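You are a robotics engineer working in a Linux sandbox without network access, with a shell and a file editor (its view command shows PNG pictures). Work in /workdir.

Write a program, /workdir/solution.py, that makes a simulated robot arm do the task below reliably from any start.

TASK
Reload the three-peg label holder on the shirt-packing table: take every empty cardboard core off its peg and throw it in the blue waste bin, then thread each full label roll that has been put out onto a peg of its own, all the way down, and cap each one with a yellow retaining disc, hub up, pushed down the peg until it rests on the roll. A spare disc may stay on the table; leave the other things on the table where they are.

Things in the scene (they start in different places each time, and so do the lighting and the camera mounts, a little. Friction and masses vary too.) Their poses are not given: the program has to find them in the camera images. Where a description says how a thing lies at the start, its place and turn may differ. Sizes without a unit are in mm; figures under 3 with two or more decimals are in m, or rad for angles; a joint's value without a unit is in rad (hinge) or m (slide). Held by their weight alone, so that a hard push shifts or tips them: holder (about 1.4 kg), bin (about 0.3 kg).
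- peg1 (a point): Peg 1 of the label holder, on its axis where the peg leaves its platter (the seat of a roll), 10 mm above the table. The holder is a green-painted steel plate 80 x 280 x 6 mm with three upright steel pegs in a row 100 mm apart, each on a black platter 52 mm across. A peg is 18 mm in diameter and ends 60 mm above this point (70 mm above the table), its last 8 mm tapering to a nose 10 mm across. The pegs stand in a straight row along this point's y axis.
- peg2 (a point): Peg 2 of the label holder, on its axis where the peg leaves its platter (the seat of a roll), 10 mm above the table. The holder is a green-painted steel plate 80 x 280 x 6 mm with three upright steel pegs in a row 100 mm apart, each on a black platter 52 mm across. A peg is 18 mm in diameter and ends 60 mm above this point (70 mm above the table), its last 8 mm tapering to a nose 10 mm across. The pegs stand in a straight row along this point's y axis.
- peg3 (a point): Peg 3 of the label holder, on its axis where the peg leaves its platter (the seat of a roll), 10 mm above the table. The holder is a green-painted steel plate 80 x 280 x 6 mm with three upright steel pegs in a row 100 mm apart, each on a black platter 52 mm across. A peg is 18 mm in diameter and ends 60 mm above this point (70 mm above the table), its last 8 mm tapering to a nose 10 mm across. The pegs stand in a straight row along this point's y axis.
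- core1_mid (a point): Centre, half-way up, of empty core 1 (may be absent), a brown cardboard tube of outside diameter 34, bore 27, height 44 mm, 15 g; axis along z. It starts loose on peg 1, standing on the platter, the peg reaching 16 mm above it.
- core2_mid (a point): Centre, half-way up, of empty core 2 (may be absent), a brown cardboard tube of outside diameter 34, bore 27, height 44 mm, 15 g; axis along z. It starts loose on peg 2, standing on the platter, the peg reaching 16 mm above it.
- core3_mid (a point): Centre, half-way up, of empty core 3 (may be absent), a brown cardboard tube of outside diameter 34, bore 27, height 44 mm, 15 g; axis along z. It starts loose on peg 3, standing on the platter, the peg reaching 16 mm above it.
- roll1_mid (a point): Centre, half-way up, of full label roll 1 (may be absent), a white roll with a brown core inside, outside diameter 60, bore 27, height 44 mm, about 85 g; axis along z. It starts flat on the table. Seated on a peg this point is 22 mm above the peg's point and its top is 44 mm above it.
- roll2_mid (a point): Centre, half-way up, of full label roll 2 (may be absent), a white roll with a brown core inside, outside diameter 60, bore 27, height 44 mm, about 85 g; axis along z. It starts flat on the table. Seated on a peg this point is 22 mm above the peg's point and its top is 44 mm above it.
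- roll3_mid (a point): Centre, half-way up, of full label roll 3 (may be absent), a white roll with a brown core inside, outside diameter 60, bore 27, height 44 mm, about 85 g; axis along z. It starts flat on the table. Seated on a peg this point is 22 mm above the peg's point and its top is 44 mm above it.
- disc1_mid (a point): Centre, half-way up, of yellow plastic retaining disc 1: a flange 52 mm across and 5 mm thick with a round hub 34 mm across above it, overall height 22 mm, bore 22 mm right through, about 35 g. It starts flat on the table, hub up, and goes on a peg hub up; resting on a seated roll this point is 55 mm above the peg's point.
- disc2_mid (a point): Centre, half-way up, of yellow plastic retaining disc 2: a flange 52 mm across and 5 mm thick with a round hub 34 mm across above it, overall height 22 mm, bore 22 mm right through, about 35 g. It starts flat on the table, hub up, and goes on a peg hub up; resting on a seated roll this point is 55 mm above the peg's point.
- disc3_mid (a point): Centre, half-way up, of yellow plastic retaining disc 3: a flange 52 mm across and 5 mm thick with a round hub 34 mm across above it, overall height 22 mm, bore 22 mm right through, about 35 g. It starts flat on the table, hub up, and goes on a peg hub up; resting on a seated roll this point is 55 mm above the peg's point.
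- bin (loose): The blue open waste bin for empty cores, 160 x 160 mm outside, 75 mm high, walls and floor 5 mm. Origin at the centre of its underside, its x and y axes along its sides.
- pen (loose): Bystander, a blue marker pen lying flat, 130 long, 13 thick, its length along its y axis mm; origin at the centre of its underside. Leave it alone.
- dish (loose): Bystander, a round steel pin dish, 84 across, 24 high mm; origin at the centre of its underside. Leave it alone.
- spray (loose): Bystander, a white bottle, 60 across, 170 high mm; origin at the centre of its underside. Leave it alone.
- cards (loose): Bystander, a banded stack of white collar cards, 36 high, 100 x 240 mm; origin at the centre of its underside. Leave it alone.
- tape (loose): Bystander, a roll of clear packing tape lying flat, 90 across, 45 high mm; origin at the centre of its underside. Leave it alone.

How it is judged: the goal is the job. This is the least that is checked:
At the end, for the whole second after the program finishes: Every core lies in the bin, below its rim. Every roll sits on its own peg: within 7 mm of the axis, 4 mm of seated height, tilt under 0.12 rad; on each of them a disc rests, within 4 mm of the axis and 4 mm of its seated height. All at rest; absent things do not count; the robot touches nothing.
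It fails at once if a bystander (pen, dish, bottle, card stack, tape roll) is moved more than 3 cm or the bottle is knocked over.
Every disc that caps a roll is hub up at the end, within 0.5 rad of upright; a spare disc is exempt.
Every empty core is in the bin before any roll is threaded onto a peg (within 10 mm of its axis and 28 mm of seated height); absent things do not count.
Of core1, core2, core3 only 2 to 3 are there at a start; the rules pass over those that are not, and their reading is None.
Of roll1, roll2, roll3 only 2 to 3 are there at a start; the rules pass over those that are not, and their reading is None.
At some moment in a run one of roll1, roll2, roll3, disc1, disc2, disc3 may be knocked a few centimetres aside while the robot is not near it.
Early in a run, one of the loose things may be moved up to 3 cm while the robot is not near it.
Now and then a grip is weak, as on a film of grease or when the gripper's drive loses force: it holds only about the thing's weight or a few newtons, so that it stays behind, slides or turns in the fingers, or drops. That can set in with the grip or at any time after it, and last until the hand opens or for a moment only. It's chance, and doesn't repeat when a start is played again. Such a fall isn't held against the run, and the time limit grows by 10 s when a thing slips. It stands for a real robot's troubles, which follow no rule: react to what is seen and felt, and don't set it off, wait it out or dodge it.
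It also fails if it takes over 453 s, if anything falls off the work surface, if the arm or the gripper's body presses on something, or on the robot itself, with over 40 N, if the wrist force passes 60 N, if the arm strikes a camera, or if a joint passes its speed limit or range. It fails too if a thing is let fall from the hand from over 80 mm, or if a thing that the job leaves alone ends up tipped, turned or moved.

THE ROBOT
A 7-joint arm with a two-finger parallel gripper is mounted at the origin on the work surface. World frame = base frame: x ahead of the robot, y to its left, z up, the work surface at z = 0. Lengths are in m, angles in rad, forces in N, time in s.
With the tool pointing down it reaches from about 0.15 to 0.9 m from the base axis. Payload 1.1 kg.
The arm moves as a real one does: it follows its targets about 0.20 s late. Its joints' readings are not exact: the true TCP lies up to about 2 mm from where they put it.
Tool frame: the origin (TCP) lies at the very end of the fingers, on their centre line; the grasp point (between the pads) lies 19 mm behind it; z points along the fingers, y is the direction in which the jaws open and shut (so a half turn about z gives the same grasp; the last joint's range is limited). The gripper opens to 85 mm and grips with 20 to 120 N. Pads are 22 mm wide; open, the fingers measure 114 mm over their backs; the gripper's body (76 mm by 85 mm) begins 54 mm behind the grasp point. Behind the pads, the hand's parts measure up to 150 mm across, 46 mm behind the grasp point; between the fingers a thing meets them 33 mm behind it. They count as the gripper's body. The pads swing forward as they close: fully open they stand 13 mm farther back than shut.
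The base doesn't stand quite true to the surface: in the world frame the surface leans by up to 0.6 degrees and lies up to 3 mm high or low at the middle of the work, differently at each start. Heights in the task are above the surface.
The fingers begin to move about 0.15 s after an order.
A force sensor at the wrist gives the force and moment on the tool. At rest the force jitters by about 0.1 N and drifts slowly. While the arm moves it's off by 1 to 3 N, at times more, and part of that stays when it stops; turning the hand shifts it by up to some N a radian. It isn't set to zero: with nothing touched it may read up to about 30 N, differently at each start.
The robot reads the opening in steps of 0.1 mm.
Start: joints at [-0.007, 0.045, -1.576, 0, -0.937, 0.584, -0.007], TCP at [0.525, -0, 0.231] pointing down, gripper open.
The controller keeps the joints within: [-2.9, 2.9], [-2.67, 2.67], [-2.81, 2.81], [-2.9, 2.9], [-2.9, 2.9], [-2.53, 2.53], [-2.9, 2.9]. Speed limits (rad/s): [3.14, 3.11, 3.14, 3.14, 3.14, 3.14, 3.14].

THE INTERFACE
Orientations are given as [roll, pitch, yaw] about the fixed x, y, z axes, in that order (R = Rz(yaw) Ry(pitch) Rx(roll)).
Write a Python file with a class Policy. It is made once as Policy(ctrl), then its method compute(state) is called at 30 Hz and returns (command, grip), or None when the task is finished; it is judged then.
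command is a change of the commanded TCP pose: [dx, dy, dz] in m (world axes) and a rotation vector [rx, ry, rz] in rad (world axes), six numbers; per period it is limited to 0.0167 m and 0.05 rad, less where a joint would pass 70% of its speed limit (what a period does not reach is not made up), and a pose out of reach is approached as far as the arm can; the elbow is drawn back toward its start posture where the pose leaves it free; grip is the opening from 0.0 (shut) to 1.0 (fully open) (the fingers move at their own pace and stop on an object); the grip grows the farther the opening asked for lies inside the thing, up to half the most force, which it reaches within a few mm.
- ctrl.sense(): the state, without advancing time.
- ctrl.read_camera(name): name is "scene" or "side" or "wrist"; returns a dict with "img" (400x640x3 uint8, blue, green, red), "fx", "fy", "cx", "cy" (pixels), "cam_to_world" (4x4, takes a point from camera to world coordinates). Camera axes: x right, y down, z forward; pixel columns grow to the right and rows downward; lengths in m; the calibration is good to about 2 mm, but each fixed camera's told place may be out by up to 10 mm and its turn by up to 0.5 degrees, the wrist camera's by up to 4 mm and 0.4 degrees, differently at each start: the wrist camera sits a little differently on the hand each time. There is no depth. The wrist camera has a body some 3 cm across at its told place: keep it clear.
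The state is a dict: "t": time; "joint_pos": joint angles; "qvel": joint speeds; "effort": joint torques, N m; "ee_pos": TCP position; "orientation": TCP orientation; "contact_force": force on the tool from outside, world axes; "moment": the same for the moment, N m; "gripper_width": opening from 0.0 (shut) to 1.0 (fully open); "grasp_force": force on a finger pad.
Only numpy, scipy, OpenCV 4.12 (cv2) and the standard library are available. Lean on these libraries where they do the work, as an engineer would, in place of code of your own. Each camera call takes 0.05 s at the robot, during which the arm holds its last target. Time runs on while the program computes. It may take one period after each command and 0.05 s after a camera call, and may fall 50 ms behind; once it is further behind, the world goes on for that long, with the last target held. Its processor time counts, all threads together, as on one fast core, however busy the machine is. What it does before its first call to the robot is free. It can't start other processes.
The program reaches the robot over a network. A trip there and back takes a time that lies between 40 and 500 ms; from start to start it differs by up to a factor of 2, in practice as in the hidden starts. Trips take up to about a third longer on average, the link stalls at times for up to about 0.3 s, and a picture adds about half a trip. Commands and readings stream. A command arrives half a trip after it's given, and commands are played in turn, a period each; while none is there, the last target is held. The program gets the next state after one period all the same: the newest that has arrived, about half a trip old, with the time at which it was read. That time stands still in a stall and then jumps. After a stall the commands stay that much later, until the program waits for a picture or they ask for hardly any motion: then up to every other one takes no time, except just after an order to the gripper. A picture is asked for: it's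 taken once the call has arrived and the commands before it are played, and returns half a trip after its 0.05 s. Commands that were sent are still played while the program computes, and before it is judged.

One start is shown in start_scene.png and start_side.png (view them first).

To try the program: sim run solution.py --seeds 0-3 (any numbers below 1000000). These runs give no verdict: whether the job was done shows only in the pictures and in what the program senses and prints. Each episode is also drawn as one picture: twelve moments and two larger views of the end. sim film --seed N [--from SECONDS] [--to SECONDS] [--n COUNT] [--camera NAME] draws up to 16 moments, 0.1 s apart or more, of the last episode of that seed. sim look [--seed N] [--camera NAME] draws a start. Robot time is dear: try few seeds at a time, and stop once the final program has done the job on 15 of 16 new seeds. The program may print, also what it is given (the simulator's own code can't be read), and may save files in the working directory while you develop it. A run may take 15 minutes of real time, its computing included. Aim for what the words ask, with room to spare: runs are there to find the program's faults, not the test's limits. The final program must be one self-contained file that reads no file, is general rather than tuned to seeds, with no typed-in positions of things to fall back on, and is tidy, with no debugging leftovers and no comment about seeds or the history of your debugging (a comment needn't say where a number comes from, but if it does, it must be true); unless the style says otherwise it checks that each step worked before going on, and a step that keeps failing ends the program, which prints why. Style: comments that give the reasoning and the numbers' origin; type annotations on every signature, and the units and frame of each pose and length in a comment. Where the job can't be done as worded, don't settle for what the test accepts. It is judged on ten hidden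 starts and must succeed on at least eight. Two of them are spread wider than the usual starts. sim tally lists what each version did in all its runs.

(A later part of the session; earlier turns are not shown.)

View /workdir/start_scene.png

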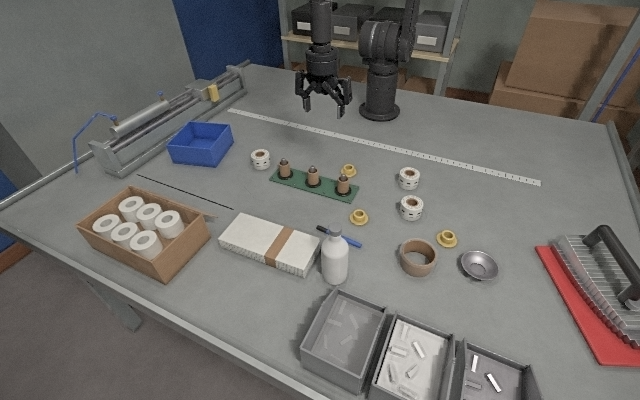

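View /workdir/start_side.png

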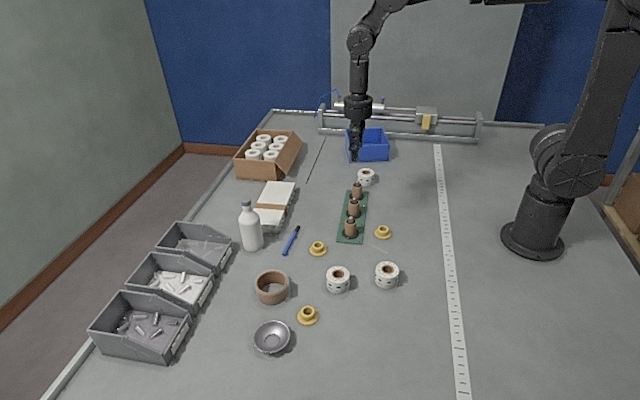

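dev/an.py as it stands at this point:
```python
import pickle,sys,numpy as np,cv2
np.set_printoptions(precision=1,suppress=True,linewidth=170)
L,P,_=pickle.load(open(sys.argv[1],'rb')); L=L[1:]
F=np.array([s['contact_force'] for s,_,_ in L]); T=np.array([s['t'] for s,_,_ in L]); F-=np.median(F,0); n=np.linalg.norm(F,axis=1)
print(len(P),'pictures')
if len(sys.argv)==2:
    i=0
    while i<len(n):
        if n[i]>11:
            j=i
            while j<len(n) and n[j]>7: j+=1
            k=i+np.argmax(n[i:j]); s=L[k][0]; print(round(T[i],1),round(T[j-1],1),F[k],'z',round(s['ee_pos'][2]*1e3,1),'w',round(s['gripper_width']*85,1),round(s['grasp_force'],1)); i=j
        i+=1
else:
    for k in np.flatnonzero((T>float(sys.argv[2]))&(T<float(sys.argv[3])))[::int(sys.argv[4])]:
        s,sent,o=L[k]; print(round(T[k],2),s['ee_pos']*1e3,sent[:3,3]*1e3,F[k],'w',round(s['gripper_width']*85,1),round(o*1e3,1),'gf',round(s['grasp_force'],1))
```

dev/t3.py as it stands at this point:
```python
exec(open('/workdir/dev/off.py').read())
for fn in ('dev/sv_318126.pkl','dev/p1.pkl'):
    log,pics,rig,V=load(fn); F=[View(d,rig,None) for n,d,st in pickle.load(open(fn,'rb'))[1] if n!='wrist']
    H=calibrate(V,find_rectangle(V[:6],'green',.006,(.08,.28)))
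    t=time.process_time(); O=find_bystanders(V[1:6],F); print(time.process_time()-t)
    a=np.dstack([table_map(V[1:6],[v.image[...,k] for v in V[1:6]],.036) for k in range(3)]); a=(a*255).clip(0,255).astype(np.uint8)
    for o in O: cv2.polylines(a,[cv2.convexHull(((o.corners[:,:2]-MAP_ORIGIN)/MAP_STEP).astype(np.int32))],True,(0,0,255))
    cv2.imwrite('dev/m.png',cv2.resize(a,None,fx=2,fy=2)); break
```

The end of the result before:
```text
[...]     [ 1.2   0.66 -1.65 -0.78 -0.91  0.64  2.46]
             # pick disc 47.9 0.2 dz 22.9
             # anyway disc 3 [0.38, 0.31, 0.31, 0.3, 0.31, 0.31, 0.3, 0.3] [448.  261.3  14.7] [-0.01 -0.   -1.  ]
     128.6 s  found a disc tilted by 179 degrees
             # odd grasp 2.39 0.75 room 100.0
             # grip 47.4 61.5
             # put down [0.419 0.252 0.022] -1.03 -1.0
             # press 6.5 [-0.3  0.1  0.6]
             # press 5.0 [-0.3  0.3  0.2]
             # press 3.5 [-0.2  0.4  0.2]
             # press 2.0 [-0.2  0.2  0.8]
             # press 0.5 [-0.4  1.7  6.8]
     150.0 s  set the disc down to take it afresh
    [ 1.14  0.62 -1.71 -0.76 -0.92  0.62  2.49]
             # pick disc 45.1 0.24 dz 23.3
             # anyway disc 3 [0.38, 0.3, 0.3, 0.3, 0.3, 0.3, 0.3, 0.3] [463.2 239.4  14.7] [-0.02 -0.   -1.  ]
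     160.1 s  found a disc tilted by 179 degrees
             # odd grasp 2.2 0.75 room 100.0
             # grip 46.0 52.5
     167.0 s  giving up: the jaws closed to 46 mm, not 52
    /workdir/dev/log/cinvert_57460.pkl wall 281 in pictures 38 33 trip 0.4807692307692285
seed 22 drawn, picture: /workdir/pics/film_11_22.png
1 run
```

```bash
cd /workdir; python3 dev/an.py dev/log/croll_82608.pkl; python3 dev/an.py dev/log/cinvert_57460.pkl; python3 dev/an.py dev/log/clean_04061.pkl 31 34 3;python3 dev/an.py dev/log/croll_82608.pkl 29 33 3
cat > dev/t7.py <<'E'
exec(open('/workdir/dev/off.py').read())
import glob
_fm=find_marks
def DBG(*a): pass
for fn in sorted(glob.glob('dev/log/*')):
    log,rig,V,H,B=load2(fn); W=[v for v in V[1:10] if v.on_wrist]; print(fn)
    for mode in ('all','screws'):
        find_marks=_fm if mode=='all' else lambda *a:[m for m in _fm(*a) if m[0]<8]
        rig.mount_error=np.eye(4);rig.table=np.eye(4)
        for v in V:v.update()
        H=calibrate(W,find_rectangle(W[:5],'green',.006,(.08,.28),.3))
        if H is None: print('fail');continue
        # triangulated heights of loose things
        S=[(v,o,t) for v in W for k in (ROLL,DISC) for (o,_),t in zip(v.patches(k,k.half+float(np.concatenate(k.parts)[:,2].mean()),.9),find_upright(v,k,0,False)) if t.misfit<.6 and gap(t.pos,H[:3,3])>.0 and all(gap(t.pos,apply(H,(0,y,0)))>.04 for y in PEG_Y)]
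        out=[]
        while S:
            t=S[0][2]; g=[s for s in S if gap(s[2].pos,t.pos)<.015]; S=[s for s in S if gap(s[2].pos,t.pos)>=.015]
            if len(g)>1:
                f=fit_outline([s[:2] for s in g],t.kind,lambda d:pose(t.pos+d/1e3),[.02]*3); out.append('%s(%d,%d) %.1f'%(t.kind.name[0],*(f.pos[:2]*1e3),(f.pos[2]-t.kind.half)*1e3))
        tips=np.array([(v.on_plane(p,.07)-apply(H,MARKS[i]))[:2]*1e3 for v in W for i,p in _fm(v,H,.004) if i>=8])
        print('  ',mode,(Rotation.from_matrix(rig.table[:3,:3]).as_rotvec()[:2]*1e3).round(1),'mount',(rig.mount_error[:3,3]*1e3).round(1),'tips',np.median(tips,0).round(2),out)
E
python3 dev/t7.py
```

```text
23 pictures
29.0 29.4 [-2.3 -5.3 16.4] z 16.4 w 57.8 32.4
75.8 76.3 [-3.2 13.  34.2] z 18.3 w 58.4 56.4
33 pictures
31.2 31.7 [ 2.3 -2.3 13.7] z 12.5 w 31.7 33.9
11 pictures
31.01 [492.7  81.3  49.1] [492.1  80.9  16. ] [-1.2 -1.2 -0. ] w 48.0 48.0 gf 0.0
31.12 [492.3  81.2  35.9] [492.1  80.9  16. ] [-0.1  0.2  0.1] w 48.0 48.0 gf 0.0
31.22 [492.   81.2  26.2] [492.1  80.9  16. ] [-0.3 -0.5 -1.1] w 48.0 48.0 gf 0.0
31.3 [491.9  81.1  20.8] [492.1  80.9  16. ] [ 0.3 -0.1 -0.4] w 48.0 48.0 gf 0.0
31.4 [491.8  81.1  17.6] [492.1  80.9  16. ] [-0.4 -0.  -0.2] w 48.0 48.0 gf 0.0
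31.51 [492.3  80.9  16.8] [492.1  80.9  16. ] [-0.3 -0.1 -0.2] w 48.0 48.0 gf 0.0
31.62 [492.5  80.8  16.6] [492.1  80.9  16. ] [-0.4 -0.1 -0.3] w 48.0 45.6 gf 0.0
31.72 [492.4  80.8  16.4] [492.1  80.9  16. ] [-0.3 -0.2  0. ] w 48.0 38.3 gf 0.0
31.8 [492.4  80.7  16.2] [492.1  80.9  16. ] [ 0.  -0.4 -0.1] w 48.0 31.0 gf 0.0
31.9 [492.5  80.6  16.1] [492.1  80.9  16. ] [-0.3 -0.4  0.2] w 48.0 31.0 gf 0.0
31.98 [492.4  80.6  16. ] [492.1  80.9  16. ] [-0.5 -0.2 -0. ] w 48.0 31.0 gf 0.0
32.08 [492.4  80.5  15.9] [492.1  80.9  16. ] [-0.4 -0.3 -0. ] w 48.0 31.0 gf 0.0
32.2 [492.5  80.5  15.8] [492.2  80.9  17.7] [-0.3 -0.3 -0.1] w 45.7 31.0 gf 0.0
32.3 [492.5  80.4  15.8] [492.2  80.9  21. ] [-0.4 -0.2  0. ] w 41.9 31.0 gf 0.0
32.39 [492.5  80.5  15.7] [492.2  80.9  21. ] [-0.3 -0.2 -0. ] w 35.5 31.0 gf 0.2
32.49 [492.5  80.8  16. ] [492.2  80.9  21. ] [-0.  -0.6  3.8] w 31.7 31.0 gf 31.3
32.55 [492.5  80.8  16. ] [492.2  80.9  21. ] [ 0.2 -0.7  3.6] w 31.6 27.0 gf 31.3
32.65 [492.5  80.9  16. ] [492.2  80.9  21. ] [ 0.8 -0.6  3.5] w 31.6 27.0 gf 31.3
32.82 [491.8  81.4  16.1] [492.2  80.9  21. ] [ 1.1 -0.4  2.2] w 31.6 27.0 gf 31.2
32.92 [490.8  81.9  16.4] [492.2  80.9  21. ] [-0.  -0.2 -0.2] w 31.6 27.0 gf 31.1
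32.99 [490.5  81.6  17.1] [492.2  80.9  21. ] [ 0.1 -0.3  0.6] w 31.5 27.0 gf 23.8
33.09 [490.6  81.4  18.2] [492.2  80.9  21. ] [-0.2 -0.2 -0.6] w 32.2 27.0 gf 7.5
33.22 [490.7  81.3  19.3] [492.2  80.9  21. ] [-0.  -0.1 -0.6] w 32.2 27.0 gf 6.2
33.29 [491.2  81.2  19.8] [492.2  80.9  21. ] [ 0.3  0.4 -0.8] w 32.2 27.0 gf 6.1
23 pictures
29.02 [535.5 -62.5  16.4] [535.  -62.7  18. ] [-2.3 -5.3 16.4] w 57.8 57.0 gf 32.4
29.1 [535.7 -62.2  16.6] [534.9 -62.7  21.3] [-1.1 -3.6 11.8] w 57.7 57.0 gf 33.4
29.21 [535.7 -62.2  16.6] [534.9 -62.7  21.3] [-1.1 -3.8 11.7] w 57.7 57.0 gf 33.4
29.3 [535.7 -62.2  16.6] [534.9 -62.7  21.3] [-1.1 -3.9 11.7] w 57.7 57.0 gf 33.4
29.38 [535.7 -62.2  16.6] [534.9 -62.7  21.3] [ 0.1 -4.  10.6] w 57.7 53.0 gf 33.3
29.38 [535.7 -62.2  16.6] [534.9 -62.7  21.3] [ 0.1 -4.  10.6] w 57.7 53.0 gf 33.3
29.61 [534.6 -60.7  17.5] [534.9 -62.7  21.3] [ 1.  -0.6 -0.5] w 57.6 53.0 gf 33.4
29.7 [534.3 -60.9  18.3] [534.9 -62.7  21.3] [ 1.1 -1.  -0.8] w 57.6 53.0 gf 33.4
29.78 [534.2 -61.1  19. ] [534.9 -62.7  21.3] [ 0.7 -0.8  0.1] w 57.6 53.0 gf 33.4
29.89 [534.1 -61.3  19.7] [534.9 -62.7  21.3] [ 1.1 -0.8 -0.1] w 56.5 53.0 gf 63.1
30.06 [534.6 -61.6  20.6] [534.9 -62.7  23.7] [ 0.5 -0.7 -0. ] w 56.4 53.0 gf 63.1
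30.12 [534.7 -61.8  20.8] [534.7 -62.6  35.1] [ 0.6 -0.7 -0.3] w 56.4 53.0 gf 63.1
30.13 [534.7 -61.7  20.9] [534.4 -62.5  52.8] [ 0.8 -0.6 -0.3] w 56.4 53.0 gf 63.1
30.36 [535.  -61.8  21.3] [534.1 -62.5  73.7] [ 0.8 -0.6 -0.4] w 56.4 53.0 gf 63.1
30.46 [534.9 -61.8  21.4] [533.7 -62.4  94.7] [ 0.4 -0.8 -0.5] w 56.4 53.0 gf 63.1
30.56 [534.8 -61.8  22.2] [533.4 -62.3 112.4] [ 0.9 -0.7 -1. ] w 56.4 53.0 gf 63.1
30.66 [534.2 -61.3  26.5] [533.2 -62.3 123.8] [ 1.7 -0.1 -1.5] w 56.4 53.0 gf 63.1
30.75 [534.1 -61.1  36.5] [533.2 -62.2 126.2] [ 0.3 -0.2 -1.3] w 56.4 53.0 gf 63.1
30.85 [534.4 -61.3  53.2] [532.9 -62.2 126.2] [ 1.6 -1.  -1.4] w 56.4 53.0 gf 63.1
30.98 [534.8 -61.8  78.2] [532.2 -62.1 126.2] [-0.4  1.4 -0.9] w 56.4 53.0 gf 63.1
31.02 [534.8 -61.9  86.6] [531.3 -62.  126.2] [ 1.5 -1.9 -1.1] w 56.4 53.0 gf 63.1
31.16 [534.7 -62.2 110.9] [530.  -61.9 126.1] [ 1.4 -0.5 -0.8] w 56.4 53.0 gf 63.1
31.26 [534.4 -62.2 120.8] [528.4 -61.8 126.1] [ 1.1 -0.7 -0.5] w 56.4 53.0 gf 63.1
31.36 [533.5 -62.1 124.3] [526.5 -61.6 126.1] [ 1.9 -0.8 -0.1] w 56.4 53.0 gf 63.1
31.47 [532.3 -63.  125.3] [524.4 -61.3 126. ] [ 1.1 -0.9 -0.5] w 56.4 53.0 gf 63.1
31.54 [531.8 -63.3 126.3] [522.  -61.1 126. ] [ 0.8 -0.3  0.3] w 56.4 53.0 gf 63.1
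31.67 [531.3 -62.8 127.9] [519.3 -60.8 126. ] [ 1.  -0.1  0.1] w 56.4 53.0 gf 63.1
31.77 [530.  -62.2 127.6] [516.5 -60.5 125.9] [ 1.1  0.3 -0.9] w 56.4 53.0 gf 63.1
31.86 [528.4 -61.6 126.9] [513.4 -60.2 125.9] [ 0.2 -0.8 -0.3] w 56.4 53.0 gf 63.1
31.98 [526.1 -61.1 126.3] [510.1 -59.9 125.8] [ 1.5  0.2 -0.9] w 56.4 53.0 gf 63.1
32.05 [524.4 -60.8 126.1] [506.6 -59.5 125.7] [ 1.5  0.9 -1.6] w 56.4 53.0 gf 63.1
32.12 [522.7 -60.5 126.1] [502.9 -59.2 125.7] [ 2.1  0.1 -0.1] w 56.4 53.0 gf 63.1
32.28 [518.8 -60.1 125.9] [499.  -58.8 125.6] [ 2.2  0.2 -0.4] w 56.4 53.0 gf 63.1
32.38 [515.9 -59.8 125.8] [495.1 -58.4 125.5] [ 1.  -0.8 -1.2] w 56.4 53.0 gf 63.1
32.47 [513.1 -59.5 125.7] [490.9 -58.  125.5] [ 1.1  0.9 -0.3] w 56.4 53.0 gf 63.1
32.56 [510.  -59.1 125.4] [486.7 -57.5 125.4] [ 2.5 -0.2 -0.3] w 56.4 53.0 gf 63.1
32.64 [506.9 -58.8 124.1] [482.4 -57.1 125.3] [0.6 0.4 1.4] w 56.4 53.0 gf 63.1
32.77 [501.7 -58.  122.4] [477.9 -56.6 125.3] [ 1.2  1.4 -1. ] w 56.4 53.0 gf 63.1
32.85 [499.  -57.9 123.4] [473.4 -56.2 125.2] [ 0.7 -0.1 -0.9] w 56.4 53.0 gf 63.1
32.97 [495.9 -57.8 125.2] [468.8 -55.7 125.1] [ 0.9 -0.6 -2.1] w 56.4 53.0 gf 63.1
dev/log/a_25805.pkl
   all [-3.8 -3. ] mount [ 2.1 -1.5 -1. ] tips [-0.08  0.34] ['r(420,-56) 2.8', 'd(390,-177) 3.0', 'r(525,396) 4.2', 'r(515,286) 3.7', 'd(414,160) 4.0']
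   screws [0.5 6. ] mount [ 2.  -1.4 -0.9] tips [-0.69  0.76] ['r(420,-56) 1.7', 'd(389,-177) 1.9', 'r(524,396) 2.0', 'r(515,287) 1.9', 'd(414,160) 1.7']
dev/log/a_55145.pkl
   all [ 1.1 -0.1] mount [-1.2 -1.9 -3.8] tips [0.06 0.44] ['r(449,-159) 1.3', 'r(458,58) 2.6', 'r(421,-42) 1.6', 'd(487,493) 5.9', 'd(547,345) 4.1']
   screws [ 5.6 -1.4] mount [-1.6 -2.  -3.9] tips [0.2  0.86] ['r(449,-158) 1.6', 'r(458,58) 2.0', 'r(421,-41) 1.5', 'd(487,494) 3.4', 'd(547,345) 2.2']
dev/log/b_01470.pkl
   all [ 4.  -7.2] mount [ 1.  -0.8 -1. ] tips [-0.05 -0.35] ['r(444,189) 2.0', 'r(406,-111) 3.5', 'r(521,360) 0.6', 'd(548,269) 0.4', 'd(444,84) 1.8']
   screws [-0.4  2.3] mount [ 0.6 -0.9 -0.9] tips [-0.67 -0.73] ['r(444,189) 2.2', 'r(405,-111) 1.8', 'r(520,359) 2.2', 'd(548,269) 1.9', 'd(444,84) 1.7']
dev/log/b_36657.pkl
   all [ -2.9 -17.3] mount [-1.1 -2.  -4.3] tips [-0.15 -0.28] ['r(534,-241) 2.2', 'r(431,-28) 3.5', 'd(470,58) 2.8', 'r(489,408) 3.2', 'd(589,282) 1.3', 'd(473,268) 3.1']
   screws [-3.6 -5. ] mount [-1.3 -2.1 -4.6] tips [-1.02 -0.5 ] ['r(534,-241) 1.6', 'r(430,-28) 1.7', 'd(469,58) 1.6', 'r(489,408) 2.6', 'd(589,282) 1.9', 'd(473,268) 2.2']
dev/log/b_94981.pkl
   all [-1.5 -3.3] mount [-1.1  0.7 -0.8] tips [0.07 0.58] ['r(521,-170) 0.1', 'd(475,190) 0.8', 'd(463,29) -0.3', 'r(543,300) 2.2', 'r(392,248) 0.8', 'd(490,397) 1.9']
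   screws [ 2.8 -9.1] mount [-1.7  0.5 -0.8] tips [0.49 0.91] ['r(521,-170) 1.9', 'd(475,190) 1.5', 'd(463,29) 1.0', 'r(543,301) 1.9', 'r(392,248) 1.6', 'd(491,397) 1.6']
dev/log/cinvert_57460.pkl
   all [-7.9 12.7] mount [-0.7 -1.3 -3. ] tips [0.15 0.24] ['r(515,173) 3.6', 'd(371,-204) -0.7', 'r(418,88) 1.5', 'd(646,243) 4.8', 'd(408,295) 2.6']
   screws [-3.2  3.3] mount [-1.  -1.4 -2.9] tips [0.82 0.68] ['r(515,173) 2.7', 'd(371,-204) 1.4', 'r(419,88) 1.8', 'd(646,243) 2.3', 'd(408,295) 2.0']
dev/log/clean_04061.pkl
   all [-5.6 18.8] mount [-0.1  0.9  0.5] tips [0.08 0.17] ['d(539,-233) 1.4', 'd(492,81) 0.6', 'r(358,269) -0.1', 'r(479,242) 0.9', 'd(431,16) -0.5']
   screws [-6.3  5. ] mount [-0.5  0.6  0.6] tips [1.15 0.18] ['d(539,-233) 1.6', 'd(492,81) 1.7', 'r(359,269) 3.2', 'r(480,242) 2.4', 'd(431,16) 1.5']
dev/log/croll_82608.pkl
   all [ -4.1 -16.6] mount [-1.3  0.4  0.7] tips [-0.06 -0.35] ['r(475,51) 4.1', 'r(536,-62) 3.5', 'd(436,214) 3.7', 'd(618,352) 1.6', 'd(407,307) 3.2']
   screws [-7.4 -5.4] mount [-1.5  0.3  0.6] tips [-0.72 -0.71] ['r(474,51) 2.3', 'r(536,-62) 1.9', 'd(436,214) 2.1', 'd(618,352) 2.5', 'd(408,307) 1.3']
```

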